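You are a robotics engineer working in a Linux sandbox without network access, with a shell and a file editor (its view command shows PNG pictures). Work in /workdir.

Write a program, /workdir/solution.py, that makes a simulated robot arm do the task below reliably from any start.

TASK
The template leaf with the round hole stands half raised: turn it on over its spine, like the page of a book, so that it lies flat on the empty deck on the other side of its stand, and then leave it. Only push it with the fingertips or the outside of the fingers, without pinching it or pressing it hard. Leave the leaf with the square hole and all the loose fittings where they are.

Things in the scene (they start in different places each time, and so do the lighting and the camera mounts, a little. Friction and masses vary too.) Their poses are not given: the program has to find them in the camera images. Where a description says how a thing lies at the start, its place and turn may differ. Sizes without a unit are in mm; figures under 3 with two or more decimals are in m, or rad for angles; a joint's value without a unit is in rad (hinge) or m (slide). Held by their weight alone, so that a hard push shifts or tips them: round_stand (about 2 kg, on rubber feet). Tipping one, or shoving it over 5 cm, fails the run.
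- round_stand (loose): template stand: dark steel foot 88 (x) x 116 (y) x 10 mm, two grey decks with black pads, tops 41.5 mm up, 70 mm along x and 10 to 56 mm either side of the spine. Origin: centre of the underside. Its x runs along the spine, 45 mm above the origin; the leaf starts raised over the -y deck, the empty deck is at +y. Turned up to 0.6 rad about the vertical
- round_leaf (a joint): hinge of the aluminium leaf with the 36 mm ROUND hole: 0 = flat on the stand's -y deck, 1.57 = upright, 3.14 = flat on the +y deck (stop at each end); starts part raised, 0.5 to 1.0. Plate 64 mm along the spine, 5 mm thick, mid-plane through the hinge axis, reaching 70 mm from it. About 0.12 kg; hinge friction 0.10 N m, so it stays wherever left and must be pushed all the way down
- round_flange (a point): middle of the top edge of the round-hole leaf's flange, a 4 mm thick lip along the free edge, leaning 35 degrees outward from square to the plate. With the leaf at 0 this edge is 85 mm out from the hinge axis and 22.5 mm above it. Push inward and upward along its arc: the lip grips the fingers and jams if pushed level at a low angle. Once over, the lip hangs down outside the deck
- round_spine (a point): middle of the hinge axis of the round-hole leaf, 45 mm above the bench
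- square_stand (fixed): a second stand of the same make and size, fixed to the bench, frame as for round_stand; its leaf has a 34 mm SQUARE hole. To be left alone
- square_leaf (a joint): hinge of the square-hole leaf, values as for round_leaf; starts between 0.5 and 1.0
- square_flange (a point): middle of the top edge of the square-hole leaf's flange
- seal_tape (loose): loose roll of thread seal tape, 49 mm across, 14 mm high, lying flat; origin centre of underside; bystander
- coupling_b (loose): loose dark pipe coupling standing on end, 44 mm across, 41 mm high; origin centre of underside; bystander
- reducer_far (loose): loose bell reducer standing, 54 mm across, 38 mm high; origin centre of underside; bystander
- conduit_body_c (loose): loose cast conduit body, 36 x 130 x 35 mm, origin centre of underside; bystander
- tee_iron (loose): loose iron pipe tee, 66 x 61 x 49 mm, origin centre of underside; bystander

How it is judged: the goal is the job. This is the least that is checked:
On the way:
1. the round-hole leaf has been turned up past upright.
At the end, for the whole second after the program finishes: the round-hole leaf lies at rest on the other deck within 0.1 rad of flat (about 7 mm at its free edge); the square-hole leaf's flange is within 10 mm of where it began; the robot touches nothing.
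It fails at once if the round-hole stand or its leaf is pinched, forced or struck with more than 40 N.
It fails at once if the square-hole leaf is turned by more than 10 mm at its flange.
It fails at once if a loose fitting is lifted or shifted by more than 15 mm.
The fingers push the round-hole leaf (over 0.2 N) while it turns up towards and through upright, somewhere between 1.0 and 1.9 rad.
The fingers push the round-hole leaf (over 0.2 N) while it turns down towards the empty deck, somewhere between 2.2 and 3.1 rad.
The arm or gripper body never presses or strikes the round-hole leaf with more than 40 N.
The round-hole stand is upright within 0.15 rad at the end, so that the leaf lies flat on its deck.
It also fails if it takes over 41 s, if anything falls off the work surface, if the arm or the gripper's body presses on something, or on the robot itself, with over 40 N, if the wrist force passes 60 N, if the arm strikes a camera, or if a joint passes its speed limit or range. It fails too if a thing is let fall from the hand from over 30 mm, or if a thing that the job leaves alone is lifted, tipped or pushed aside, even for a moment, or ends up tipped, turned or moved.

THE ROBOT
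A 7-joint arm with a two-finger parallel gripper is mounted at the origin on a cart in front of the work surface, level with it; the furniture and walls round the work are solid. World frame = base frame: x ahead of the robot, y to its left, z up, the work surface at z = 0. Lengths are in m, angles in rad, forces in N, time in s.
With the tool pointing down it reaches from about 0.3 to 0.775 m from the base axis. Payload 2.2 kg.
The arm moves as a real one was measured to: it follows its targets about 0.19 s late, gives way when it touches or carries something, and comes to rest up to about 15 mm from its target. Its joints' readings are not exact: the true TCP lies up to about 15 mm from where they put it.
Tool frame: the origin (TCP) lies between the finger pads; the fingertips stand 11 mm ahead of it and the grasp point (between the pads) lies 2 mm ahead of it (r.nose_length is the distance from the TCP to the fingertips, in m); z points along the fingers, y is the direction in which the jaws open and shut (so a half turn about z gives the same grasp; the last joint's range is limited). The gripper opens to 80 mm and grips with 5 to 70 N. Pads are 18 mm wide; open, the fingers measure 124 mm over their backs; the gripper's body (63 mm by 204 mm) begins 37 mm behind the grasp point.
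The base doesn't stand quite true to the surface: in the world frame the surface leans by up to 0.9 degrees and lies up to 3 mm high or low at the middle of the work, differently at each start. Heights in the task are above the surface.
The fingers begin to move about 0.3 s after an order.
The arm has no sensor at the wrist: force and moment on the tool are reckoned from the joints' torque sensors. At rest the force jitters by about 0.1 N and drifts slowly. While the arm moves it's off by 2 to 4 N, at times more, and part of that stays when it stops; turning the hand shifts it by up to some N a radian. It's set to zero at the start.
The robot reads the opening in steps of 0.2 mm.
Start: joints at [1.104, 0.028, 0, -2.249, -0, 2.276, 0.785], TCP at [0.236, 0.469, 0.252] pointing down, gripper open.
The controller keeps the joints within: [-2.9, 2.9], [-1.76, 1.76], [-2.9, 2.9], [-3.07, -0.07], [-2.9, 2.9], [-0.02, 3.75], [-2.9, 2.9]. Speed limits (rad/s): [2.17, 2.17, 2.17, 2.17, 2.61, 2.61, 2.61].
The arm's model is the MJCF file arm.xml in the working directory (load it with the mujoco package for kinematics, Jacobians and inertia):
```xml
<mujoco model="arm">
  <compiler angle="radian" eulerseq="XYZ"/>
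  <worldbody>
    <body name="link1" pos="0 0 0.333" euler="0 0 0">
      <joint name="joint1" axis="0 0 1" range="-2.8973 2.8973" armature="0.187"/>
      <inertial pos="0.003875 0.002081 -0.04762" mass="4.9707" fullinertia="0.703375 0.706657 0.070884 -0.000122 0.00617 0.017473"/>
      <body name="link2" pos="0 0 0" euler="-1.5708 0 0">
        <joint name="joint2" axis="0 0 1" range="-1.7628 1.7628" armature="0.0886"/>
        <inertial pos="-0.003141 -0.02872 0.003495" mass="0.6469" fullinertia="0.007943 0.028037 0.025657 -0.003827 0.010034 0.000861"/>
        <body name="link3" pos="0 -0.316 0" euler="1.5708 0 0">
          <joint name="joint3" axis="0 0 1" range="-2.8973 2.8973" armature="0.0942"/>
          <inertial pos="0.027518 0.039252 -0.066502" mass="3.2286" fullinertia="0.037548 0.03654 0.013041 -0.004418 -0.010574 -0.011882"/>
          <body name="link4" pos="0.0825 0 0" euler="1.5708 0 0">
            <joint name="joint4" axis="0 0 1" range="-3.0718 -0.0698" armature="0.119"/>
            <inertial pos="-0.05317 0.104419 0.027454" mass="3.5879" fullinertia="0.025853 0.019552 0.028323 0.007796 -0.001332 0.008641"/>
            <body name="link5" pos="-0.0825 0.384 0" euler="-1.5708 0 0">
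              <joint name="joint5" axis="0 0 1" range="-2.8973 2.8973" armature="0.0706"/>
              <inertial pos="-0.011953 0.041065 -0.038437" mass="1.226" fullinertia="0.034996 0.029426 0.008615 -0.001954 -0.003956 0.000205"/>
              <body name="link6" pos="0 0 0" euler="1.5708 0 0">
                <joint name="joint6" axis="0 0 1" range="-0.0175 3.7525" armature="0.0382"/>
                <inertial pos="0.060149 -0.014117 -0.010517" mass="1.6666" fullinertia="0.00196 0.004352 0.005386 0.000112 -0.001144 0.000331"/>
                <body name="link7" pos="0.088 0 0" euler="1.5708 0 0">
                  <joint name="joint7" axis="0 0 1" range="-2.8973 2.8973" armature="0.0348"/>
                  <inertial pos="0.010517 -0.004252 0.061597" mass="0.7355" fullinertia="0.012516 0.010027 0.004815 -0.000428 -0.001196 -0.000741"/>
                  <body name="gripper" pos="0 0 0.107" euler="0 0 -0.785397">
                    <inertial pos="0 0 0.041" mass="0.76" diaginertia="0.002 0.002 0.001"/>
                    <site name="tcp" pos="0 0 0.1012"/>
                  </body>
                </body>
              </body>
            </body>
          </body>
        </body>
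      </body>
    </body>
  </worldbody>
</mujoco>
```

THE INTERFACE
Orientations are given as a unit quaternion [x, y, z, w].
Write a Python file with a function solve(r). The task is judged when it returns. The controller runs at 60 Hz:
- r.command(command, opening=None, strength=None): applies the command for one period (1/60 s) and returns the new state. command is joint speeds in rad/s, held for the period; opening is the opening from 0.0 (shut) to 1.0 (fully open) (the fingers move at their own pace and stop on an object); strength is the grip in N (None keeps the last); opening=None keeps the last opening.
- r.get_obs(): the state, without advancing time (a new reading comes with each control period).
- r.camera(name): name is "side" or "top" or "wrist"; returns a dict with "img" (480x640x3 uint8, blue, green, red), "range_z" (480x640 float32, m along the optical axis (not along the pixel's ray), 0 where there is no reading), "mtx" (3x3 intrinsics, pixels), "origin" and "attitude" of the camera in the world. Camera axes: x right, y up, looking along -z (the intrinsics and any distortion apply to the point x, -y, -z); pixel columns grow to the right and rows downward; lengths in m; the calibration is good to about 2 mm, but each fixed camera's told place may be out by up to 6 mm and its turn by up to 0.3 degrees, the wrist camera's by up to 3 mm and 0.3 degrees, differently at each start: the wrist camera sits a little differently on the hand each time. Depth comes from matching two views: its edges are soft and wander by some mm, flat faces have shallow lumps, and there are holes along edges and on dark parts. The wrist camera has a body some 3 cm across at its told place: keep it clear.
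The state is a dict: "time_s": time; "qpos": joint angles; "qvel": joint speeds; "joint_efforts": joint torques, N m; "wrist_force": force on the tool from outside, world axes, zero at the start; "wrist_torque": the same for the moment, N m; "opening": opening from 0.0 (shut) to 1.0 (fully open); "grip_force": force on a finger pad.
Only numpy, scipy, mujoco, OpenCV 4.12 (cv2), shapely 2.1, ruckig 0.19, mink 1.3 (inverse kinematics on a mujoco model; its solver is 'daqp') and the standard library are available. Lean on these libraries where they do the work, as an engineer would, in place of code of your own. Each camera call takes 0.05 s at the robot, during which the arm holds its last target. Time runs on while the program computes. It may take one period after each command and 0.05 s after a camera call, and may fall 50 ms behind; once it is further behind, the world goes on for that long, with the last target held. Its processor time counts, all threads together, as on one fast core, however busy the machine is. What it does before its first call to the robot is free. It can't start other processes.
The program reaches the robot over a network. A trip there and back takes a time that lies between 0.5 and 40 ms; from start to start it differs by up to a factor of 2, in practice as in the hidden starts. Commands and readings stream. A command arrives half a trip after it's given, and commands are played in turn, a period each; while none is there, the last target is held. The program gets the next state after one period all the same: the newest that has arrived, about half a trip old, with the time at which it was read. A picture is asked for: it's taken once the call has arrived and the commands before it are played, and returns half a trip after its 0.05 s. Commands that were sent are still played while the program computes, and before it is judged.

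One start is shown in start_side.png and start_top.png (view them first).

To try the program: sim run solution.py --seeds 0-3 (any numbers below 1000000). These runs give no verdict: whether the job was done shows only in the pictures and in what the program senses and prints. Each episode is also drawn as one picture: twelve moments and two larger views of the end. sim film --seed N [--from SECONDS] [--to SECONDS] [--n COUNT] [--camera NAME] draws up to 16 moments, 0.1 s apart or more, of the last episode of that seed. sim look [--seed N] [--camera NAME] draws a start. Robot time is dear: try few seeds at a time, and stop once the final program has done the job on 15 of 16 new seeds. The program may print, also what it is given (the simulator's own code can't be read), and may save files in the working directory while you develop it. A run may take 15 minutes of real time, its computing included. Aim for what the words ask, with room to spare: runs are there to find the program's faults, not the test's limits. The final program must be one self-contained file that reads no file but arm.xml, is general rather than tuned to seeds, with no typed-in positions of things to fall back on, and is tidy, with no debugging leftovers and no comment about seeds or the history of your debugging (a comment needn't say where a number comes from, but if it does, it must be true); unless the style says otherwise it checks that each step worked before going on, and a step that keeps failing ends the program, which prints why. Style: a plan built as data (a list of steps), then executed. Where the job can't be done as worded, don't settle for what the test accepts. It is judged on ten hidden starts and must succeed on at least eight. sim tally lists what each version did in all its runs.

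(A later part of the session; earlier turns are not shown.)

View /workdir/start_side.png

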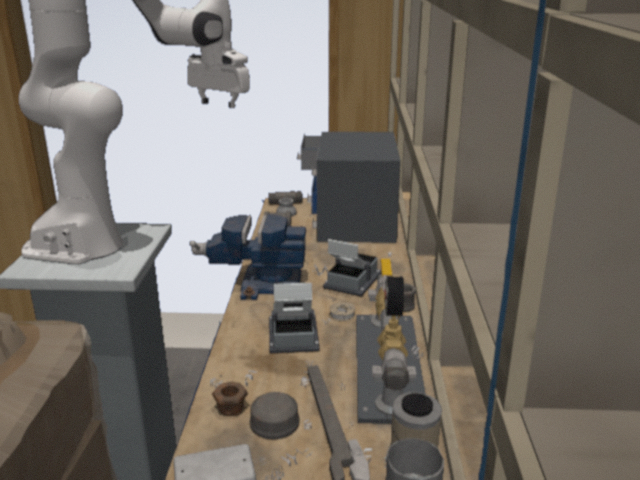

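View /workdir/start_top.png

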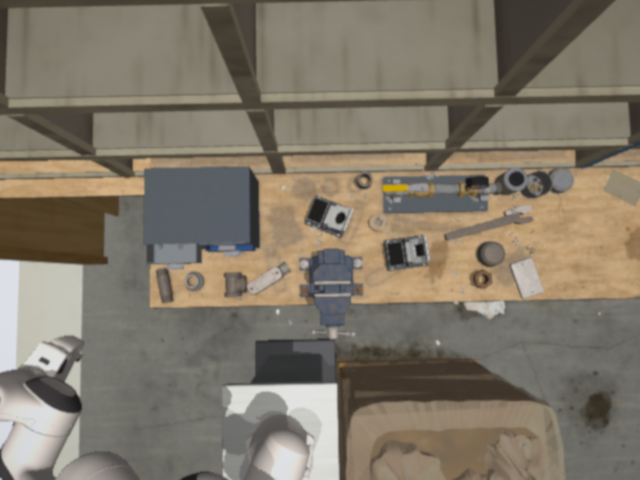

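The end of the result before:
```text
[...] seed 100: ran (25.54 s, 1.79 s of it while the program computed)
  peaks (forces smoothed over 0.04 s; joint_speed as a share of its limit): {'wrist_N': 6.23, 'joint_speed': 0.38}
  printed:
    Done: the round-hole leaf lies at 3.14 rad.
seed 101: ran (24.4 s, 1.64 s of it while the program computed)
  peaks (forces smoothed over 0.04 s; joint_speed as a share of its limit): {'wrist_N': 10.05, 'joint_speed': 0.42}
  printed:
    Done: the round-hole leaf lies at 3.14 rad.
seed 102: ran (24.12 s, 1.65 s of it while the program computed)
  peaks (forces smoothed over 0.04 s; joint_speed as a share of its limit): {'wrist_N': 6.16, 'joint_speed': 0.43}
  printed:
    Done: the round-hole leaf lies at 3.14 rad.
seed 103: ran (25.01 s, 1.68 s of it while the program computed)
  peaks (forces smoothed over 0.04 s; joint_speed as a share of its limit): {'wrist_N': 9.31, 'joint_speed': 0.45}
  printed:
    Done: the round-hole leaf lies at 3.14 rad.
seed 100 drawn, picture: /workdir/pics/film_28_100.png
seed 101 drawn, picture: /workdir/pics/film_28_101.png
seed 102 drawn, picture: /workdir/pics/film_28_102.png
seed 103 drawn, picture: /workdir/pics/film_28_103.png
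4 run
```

```bash
cd /workdir; sim run solution.py --seeds 104-109 | grep -v -E "drawn|printed"; sim run solution.py --seeds 110-115 | grep -v -E "drawn|printed"; ls pics | grep _1[01][0-9]; sim look --seed 100 --camera top
```

```text
seed 104: ran (25.23 s, 1.64 s of it while the program computed)
  peaks (forces smoothed over 0.04 s; joint_speed as a share of its limit): {'wrist_N': 5.23, 'joint_speed': 0.56}
    Done: the round-hole leaf lies at 3.14 rad.
seed 105: ran (26.53 s, 1.81 s of it while the program computed)
  peaks (forces smoothed over 0.04 s; joint_speed as a share of its limit): {'wrist_N': 7.93, 'joint_speed': 0.42}
    Done: the round-hole leaf lies at 3.14 rad.
seed 106: ran (24.49 s, 1.72 s of it while the program computed)
  peaks (forces smoothed over 0.04 s; joint_speed as a share of its limit): {'wrist_N': 4.72, 'joint_speed': 0.46}
    Done: the round-hole leaf lies at 3.14 rad.
seed 107: ran (24.96 s, 1.72 s of it while the program computed)
  peaks (forces smoothed over 0.04 s; joint_speed as a share of its limit): {'wrist_N': 7.37, 'joint_speed': 0.55}
    Done: the round-hole leaf lies at 3.14 rad.
seed 108: ran (26.57 s, 1.65 s of it while the program computed)
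  peaks (forces smoothed over 0.04 s; joint_speed as a share of its limit): {'wrist_N': 8.41, 'joint_speed': 0.46}
    Done: the round-hole leaf lies at 3.14 rad.
seed 109: ran (24.34 s, 1.7 s of it while the program computed)
  peaks (forces smoothed over 0.04 s; joint_speed as a share of its limit): {'wrist_N': 10.07, 'joint_speed': 0.46}
    Done: the round-hole leaf lies at 3.14 rad.
6 run
seed 110: ran (23.17 s, 1.62 s of it while the program computed)
  peaks (forces smoothed over 0.04 s; joint_speed as a share of its limit): {'wrist_N': 6.06, 'joint_speed': 0.38}
    Done: the round-hole leaf lies at 3.14 rad.
seed 111: ran (25.64 s, 1.65 s of it while the program computed)
  peaks (forces smoothed over 0.04 s; joint_speed as a share of its limit): {'wrist_N': 5.85, 'joint_speed': 0.57}
    Done: the round-hole leaf lies at 3.14 rad.
seed 112: ran (24.97 s, 1.62 s of it while the program computed)
  peaks (forces smoothed over 0.04 s; joint_speed as a share of its limit): {'wrist_N': 7.27, 'joint_speed': 0.38}
    Done: the round-hole leaf lies at 3.14 rad.
seed 113: ran (27.0 s, 1.72 s of it while the program computed)
  peaks (forces smoothed over 0.04 s; joint_speed as a share of its limit): {'wrist_N': 4.65, 'joint_speed': 0.48}
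    Done: the round-hole leaf lies at 3.14 rad.
seed 114: ran (24.33 s, 1.69 s of it while the program computed)
  peaks (forces smoothed over 0.04 s; joint_speed as a share of its limit): {'wrist_N': 6.69, 'joint_speed': 0.46}
    Done: the round-hole leaf lies at 3.14 rad.
seed 115: ran (23.66 s, 1.63 s of it while the program computed)
  peaks (forces smoothed over 0.04 s; joint_speed as a share of its limit): {'wrist_N': 6.31, 'joint_speed': 0.45}
    Done: the round-hole leaf lies at 3.14 rad.
6 run
film_28_100.png
film_28_101.png
film_28_102.png
film_28_103.png
film_34_104.png
film_34_105.png
film_34_106.png
film_34_107.png
film_34_108.png
film_34_109.png
film_40_110.png
film_40_111.png
film_40_112.png
film_40_113.png
film_40_114.png
film_40_115.png
picture: /workdir/pics/look_1.png
```

```bash
cd /workdir; for s in $(seq 100 115); do p=$(sim film --seed $s --from 0 --to 40 --n 2 --camera side | sed 's/picture: //'); cp $p data/se_$s.png; done; python - <<'E'
import cv2,glob,numpy as np
print(cv2.imread('data/se_100.png').shape)
W=[]
for s in range(100,116):
    f=cv2.imread(glob.glob(f'pics/film_*_{s}.png')[0]);w=cv2.resize(f[675:,:600],(400,300));cv2.putText(w,str(s),(340,20),0,.7,(0,0,255),2);W.append(w)
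cv2.imwrite('a.png',np.vstack([np.hstack(W[i:i+4]) for i in range(0,16,4)]))
E
```

View /workdir/a.png

View /workdir/data/se_100.png

```text
(450, 1200, 3)
```

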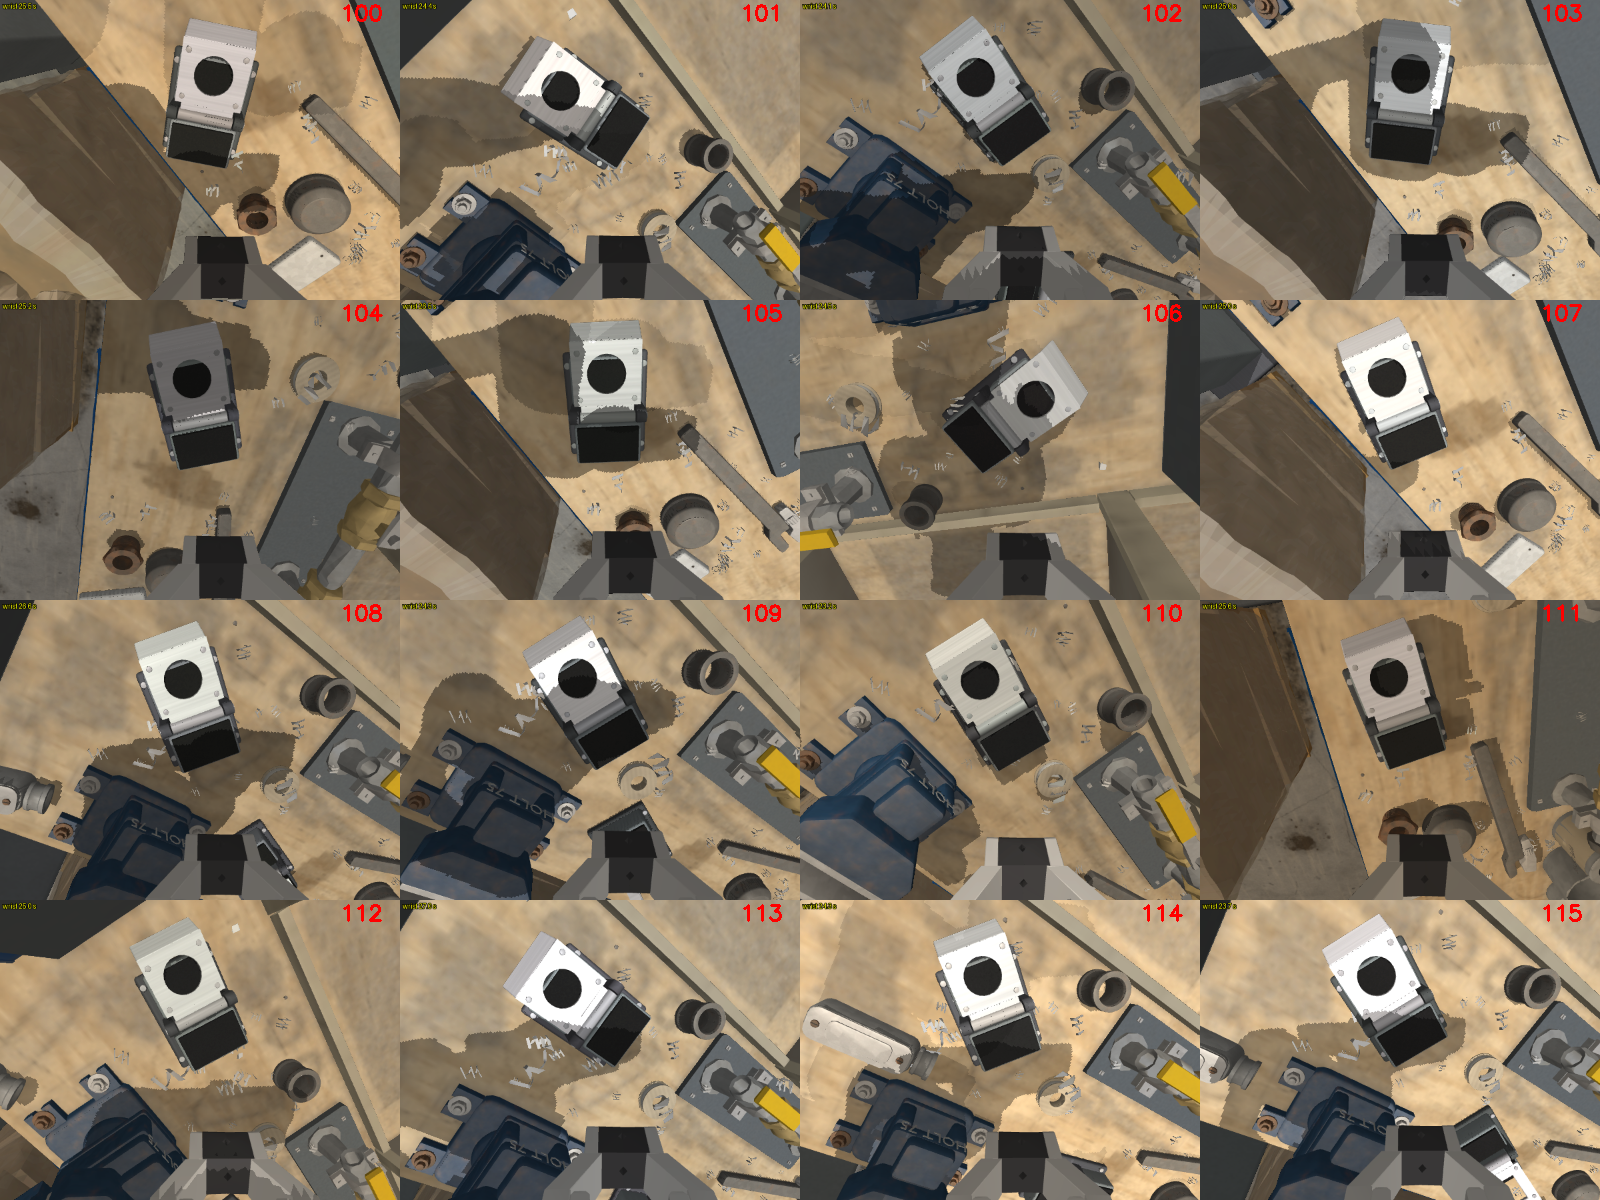

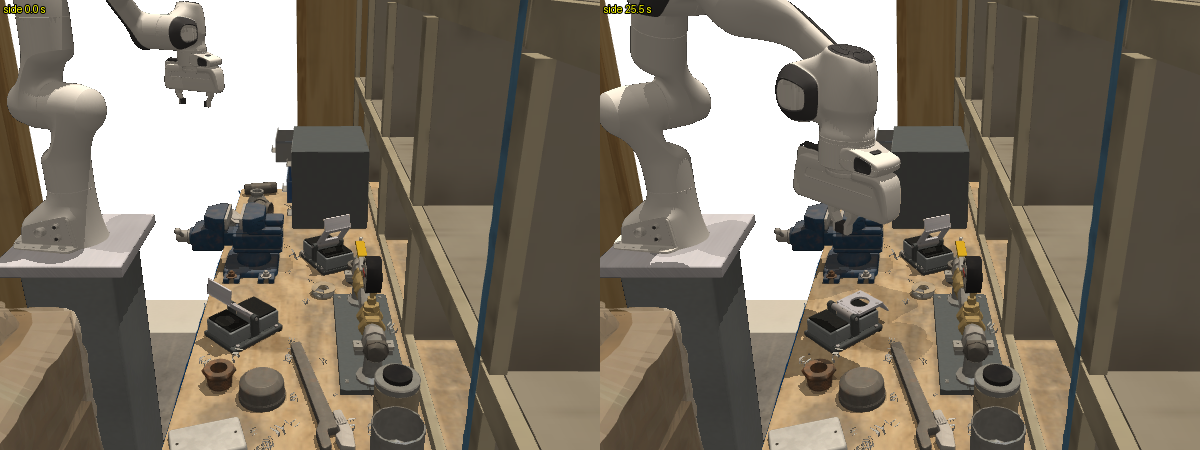

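```bash
cd /workdir; python - <<'E'
import cv2,numpy as np
W=[]
for s in range(100,116):
    g=cv2.imread(f'data/se_{s}.png',0);a,b=g[170:400,170:430],g[170:400,770:1030]
    w=cv2.resize(np.dstack([b,b,a]),None,fx=1.9,fy=1.9,interpolation=cv2.INTER_CUBIC);cv2.putText(w,str(s),(5,20),0,.7,(0,160,0),2);W.append(w)
cv2.imwrite('a.png',np.vstack([np.hstack(W[i:i+4]) for i in range(0,16,4)]))
E
sim tally | tail -30; python -m pyflakes solution.py 2>&1 | head
```

View /workdir/a.png

```text
version 1, grab.py: 4 runs, on seeds 0-3; peak wrist force 0 N, highest fall 0 mm, largest shift of a thing to be left alone 0 mm
version 2, look.py: 4 runs, on seeds 4-7; peak wrist force 1 N, highest fall 0 mm, largest shift of a thing to be left alone 0 mm
version 3, dbg.py: 2 runs, on seeds 0,3; peak wrist force 8 N, highest fall 0 mm, largest shift of a thing to be left alone 0 mm
version 4, dbg.py: 4 runs, on seeds 4-7; peak wrist force 11 N, highest fall 0 mm, largest shift of a thing to be left alone 0 mm
version 5, dbg.py: 4 runs, on seeds 1-2,6,8; peak wrist force 14 N, highest fall 0 mm, largest shift of a thing to be left alone 0 mm
version 6, dbg.py: 4 runs, on seeds 9-12; peak wrist force 10 N, highest fall 0 mm, largest shift of a thing to be left alone 0 mm
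version 7, dbg2.py: 2 runs, on seeds 10-11; peak wrist force 7 N, highest fall 0 mm, largest shift of a thing to be left alone 0 mm
version 8, solution.py as it stands: 16 runs, on seeds 100-115; peak wrist force 10 N, highest fall 0 mm, largest shift of a thing to be left alone 0 mm
```

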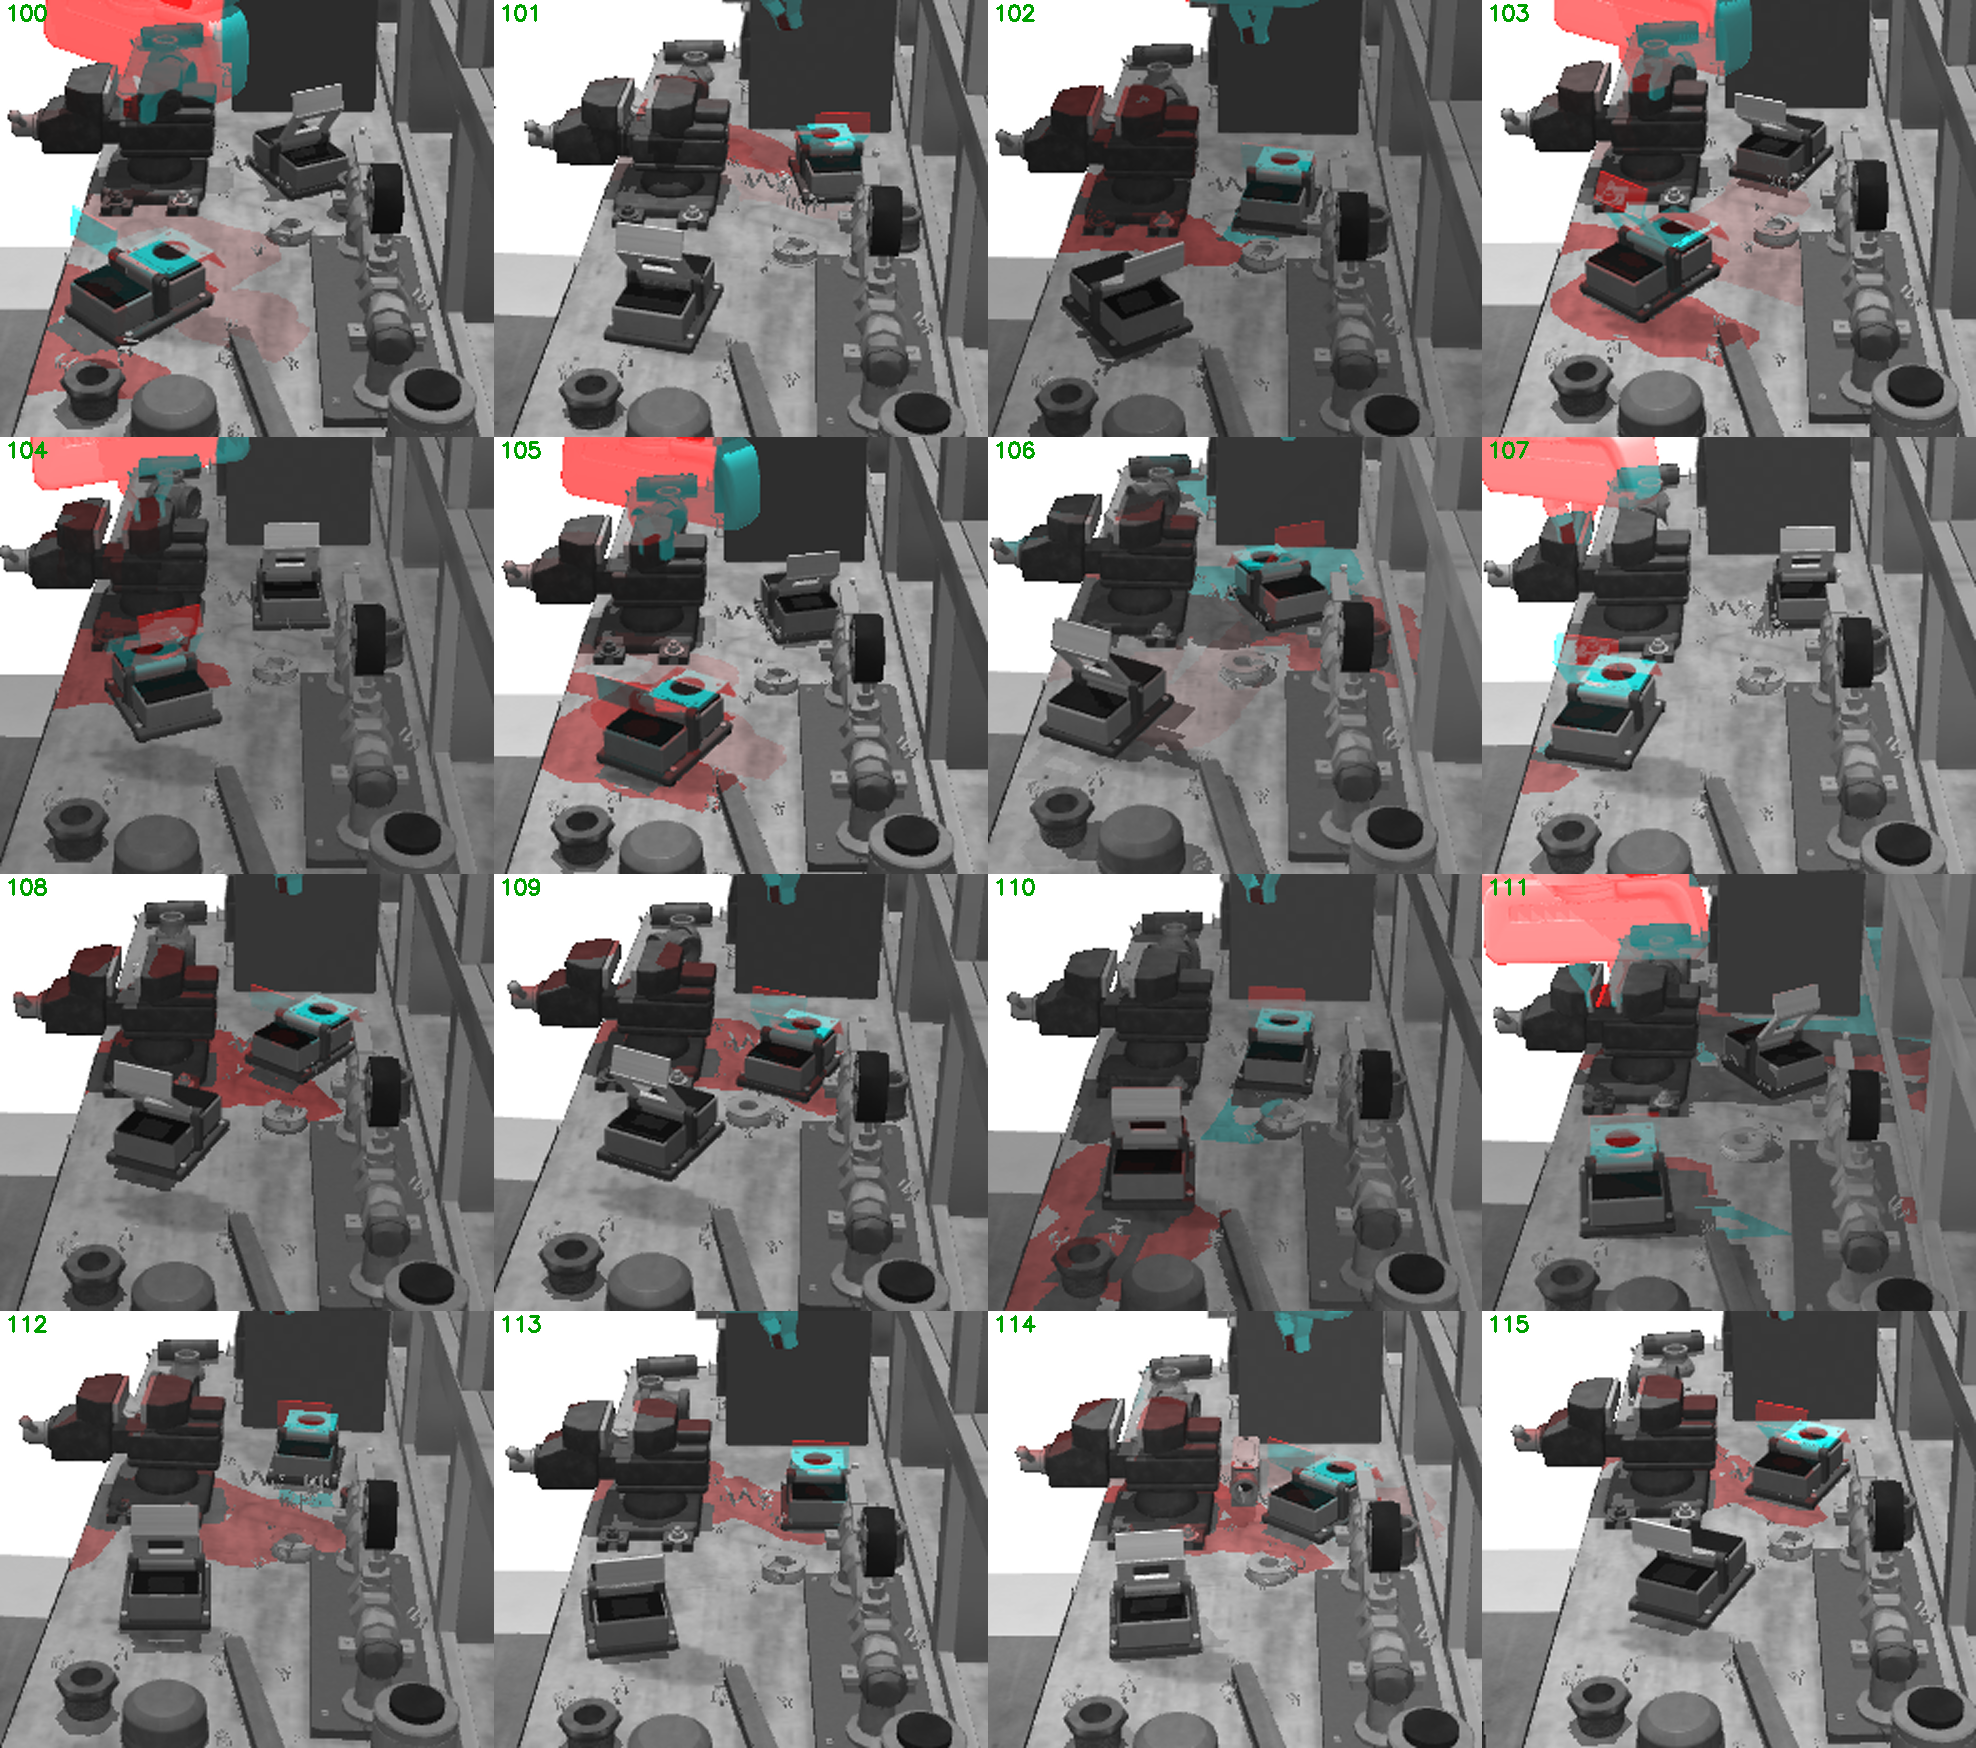

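```bash
cd /workdir; p=$(sim film --seed 105 --from 11 --to 15.5 --n 16 --camera wrist | sed 's/picture: //'); cp $p b.png; p=$(sim film --seed 105 --from 11.5 --to 14.5 --n 4 --camera side | sed 's/picture: //'); cp $p c.png; python - <<'E'
import cv2,numpy as np
g=cv2.imread('data/se_105.png');a,b=g[275:365,200:300],g[275:365,800:900]
cv2.imwrite('a.png',cv2.resize(np.hstack([a,b,cv2.absdiff(a,b)]),None,fx=6,fy=6,interpolation=0))
E
```

View /workdir/b.png

View /workdir/a.png

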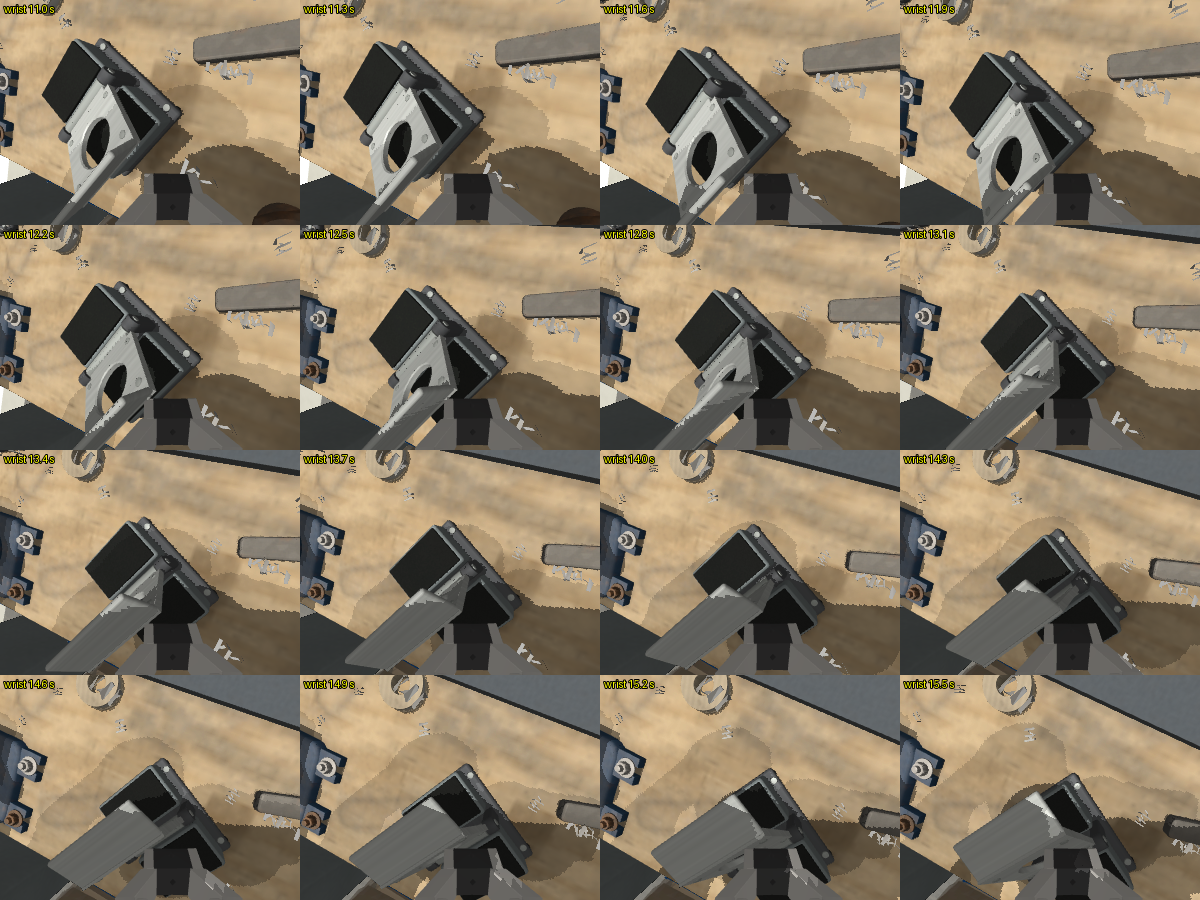

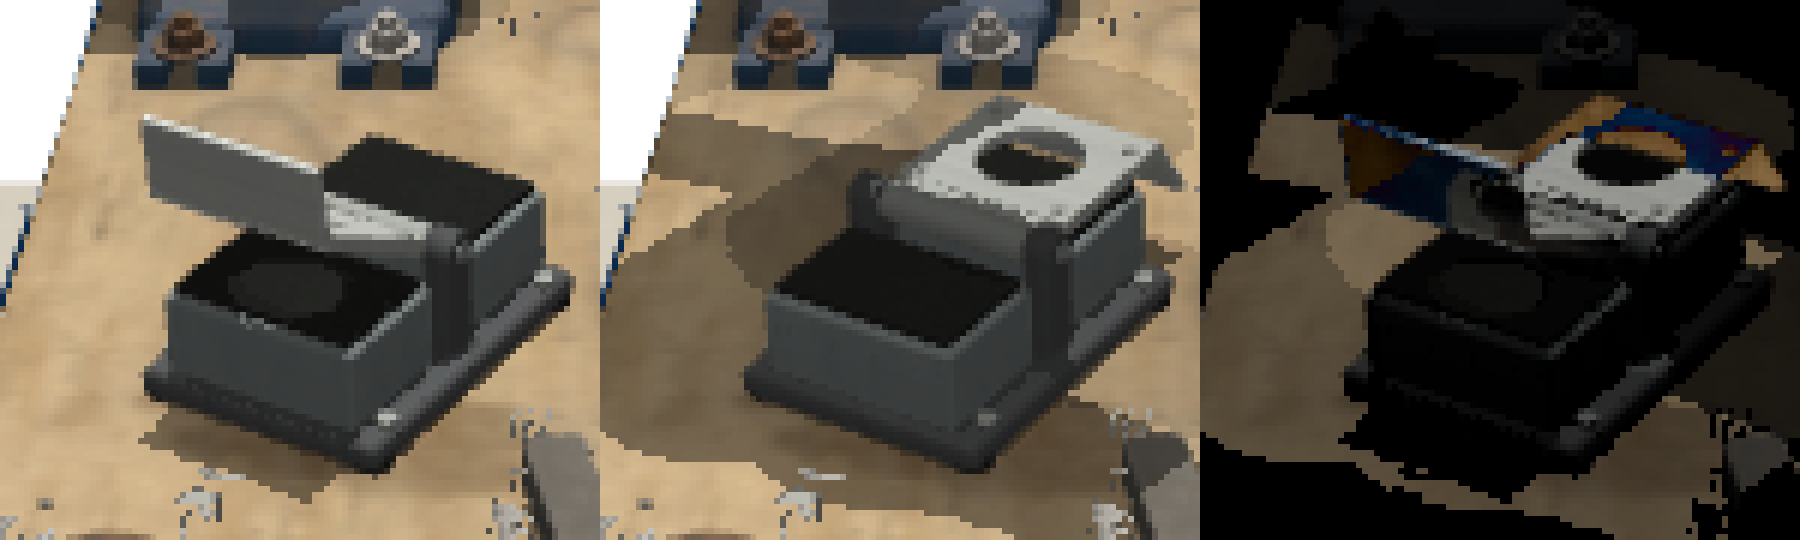

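```bash
cd /workdir; rm -rf a.png b.png c.png an.py an2.py base.py dbg*.py fg.py fit.py grab.py lg.py look.py off.py s?.txt stress.py tail.py tmp_s.py u.py data __pycache__; ls; sim tally | tail -1
```

```text
arm.xml
pics
solution.py
start_side.png
start_top.png
version 8, solution.py as it stands: 16 runs, on seeds 100-115; peak wrist force 10 N, highest fall 0 mm, largest shift of a thing to be left alone 0 mm
```

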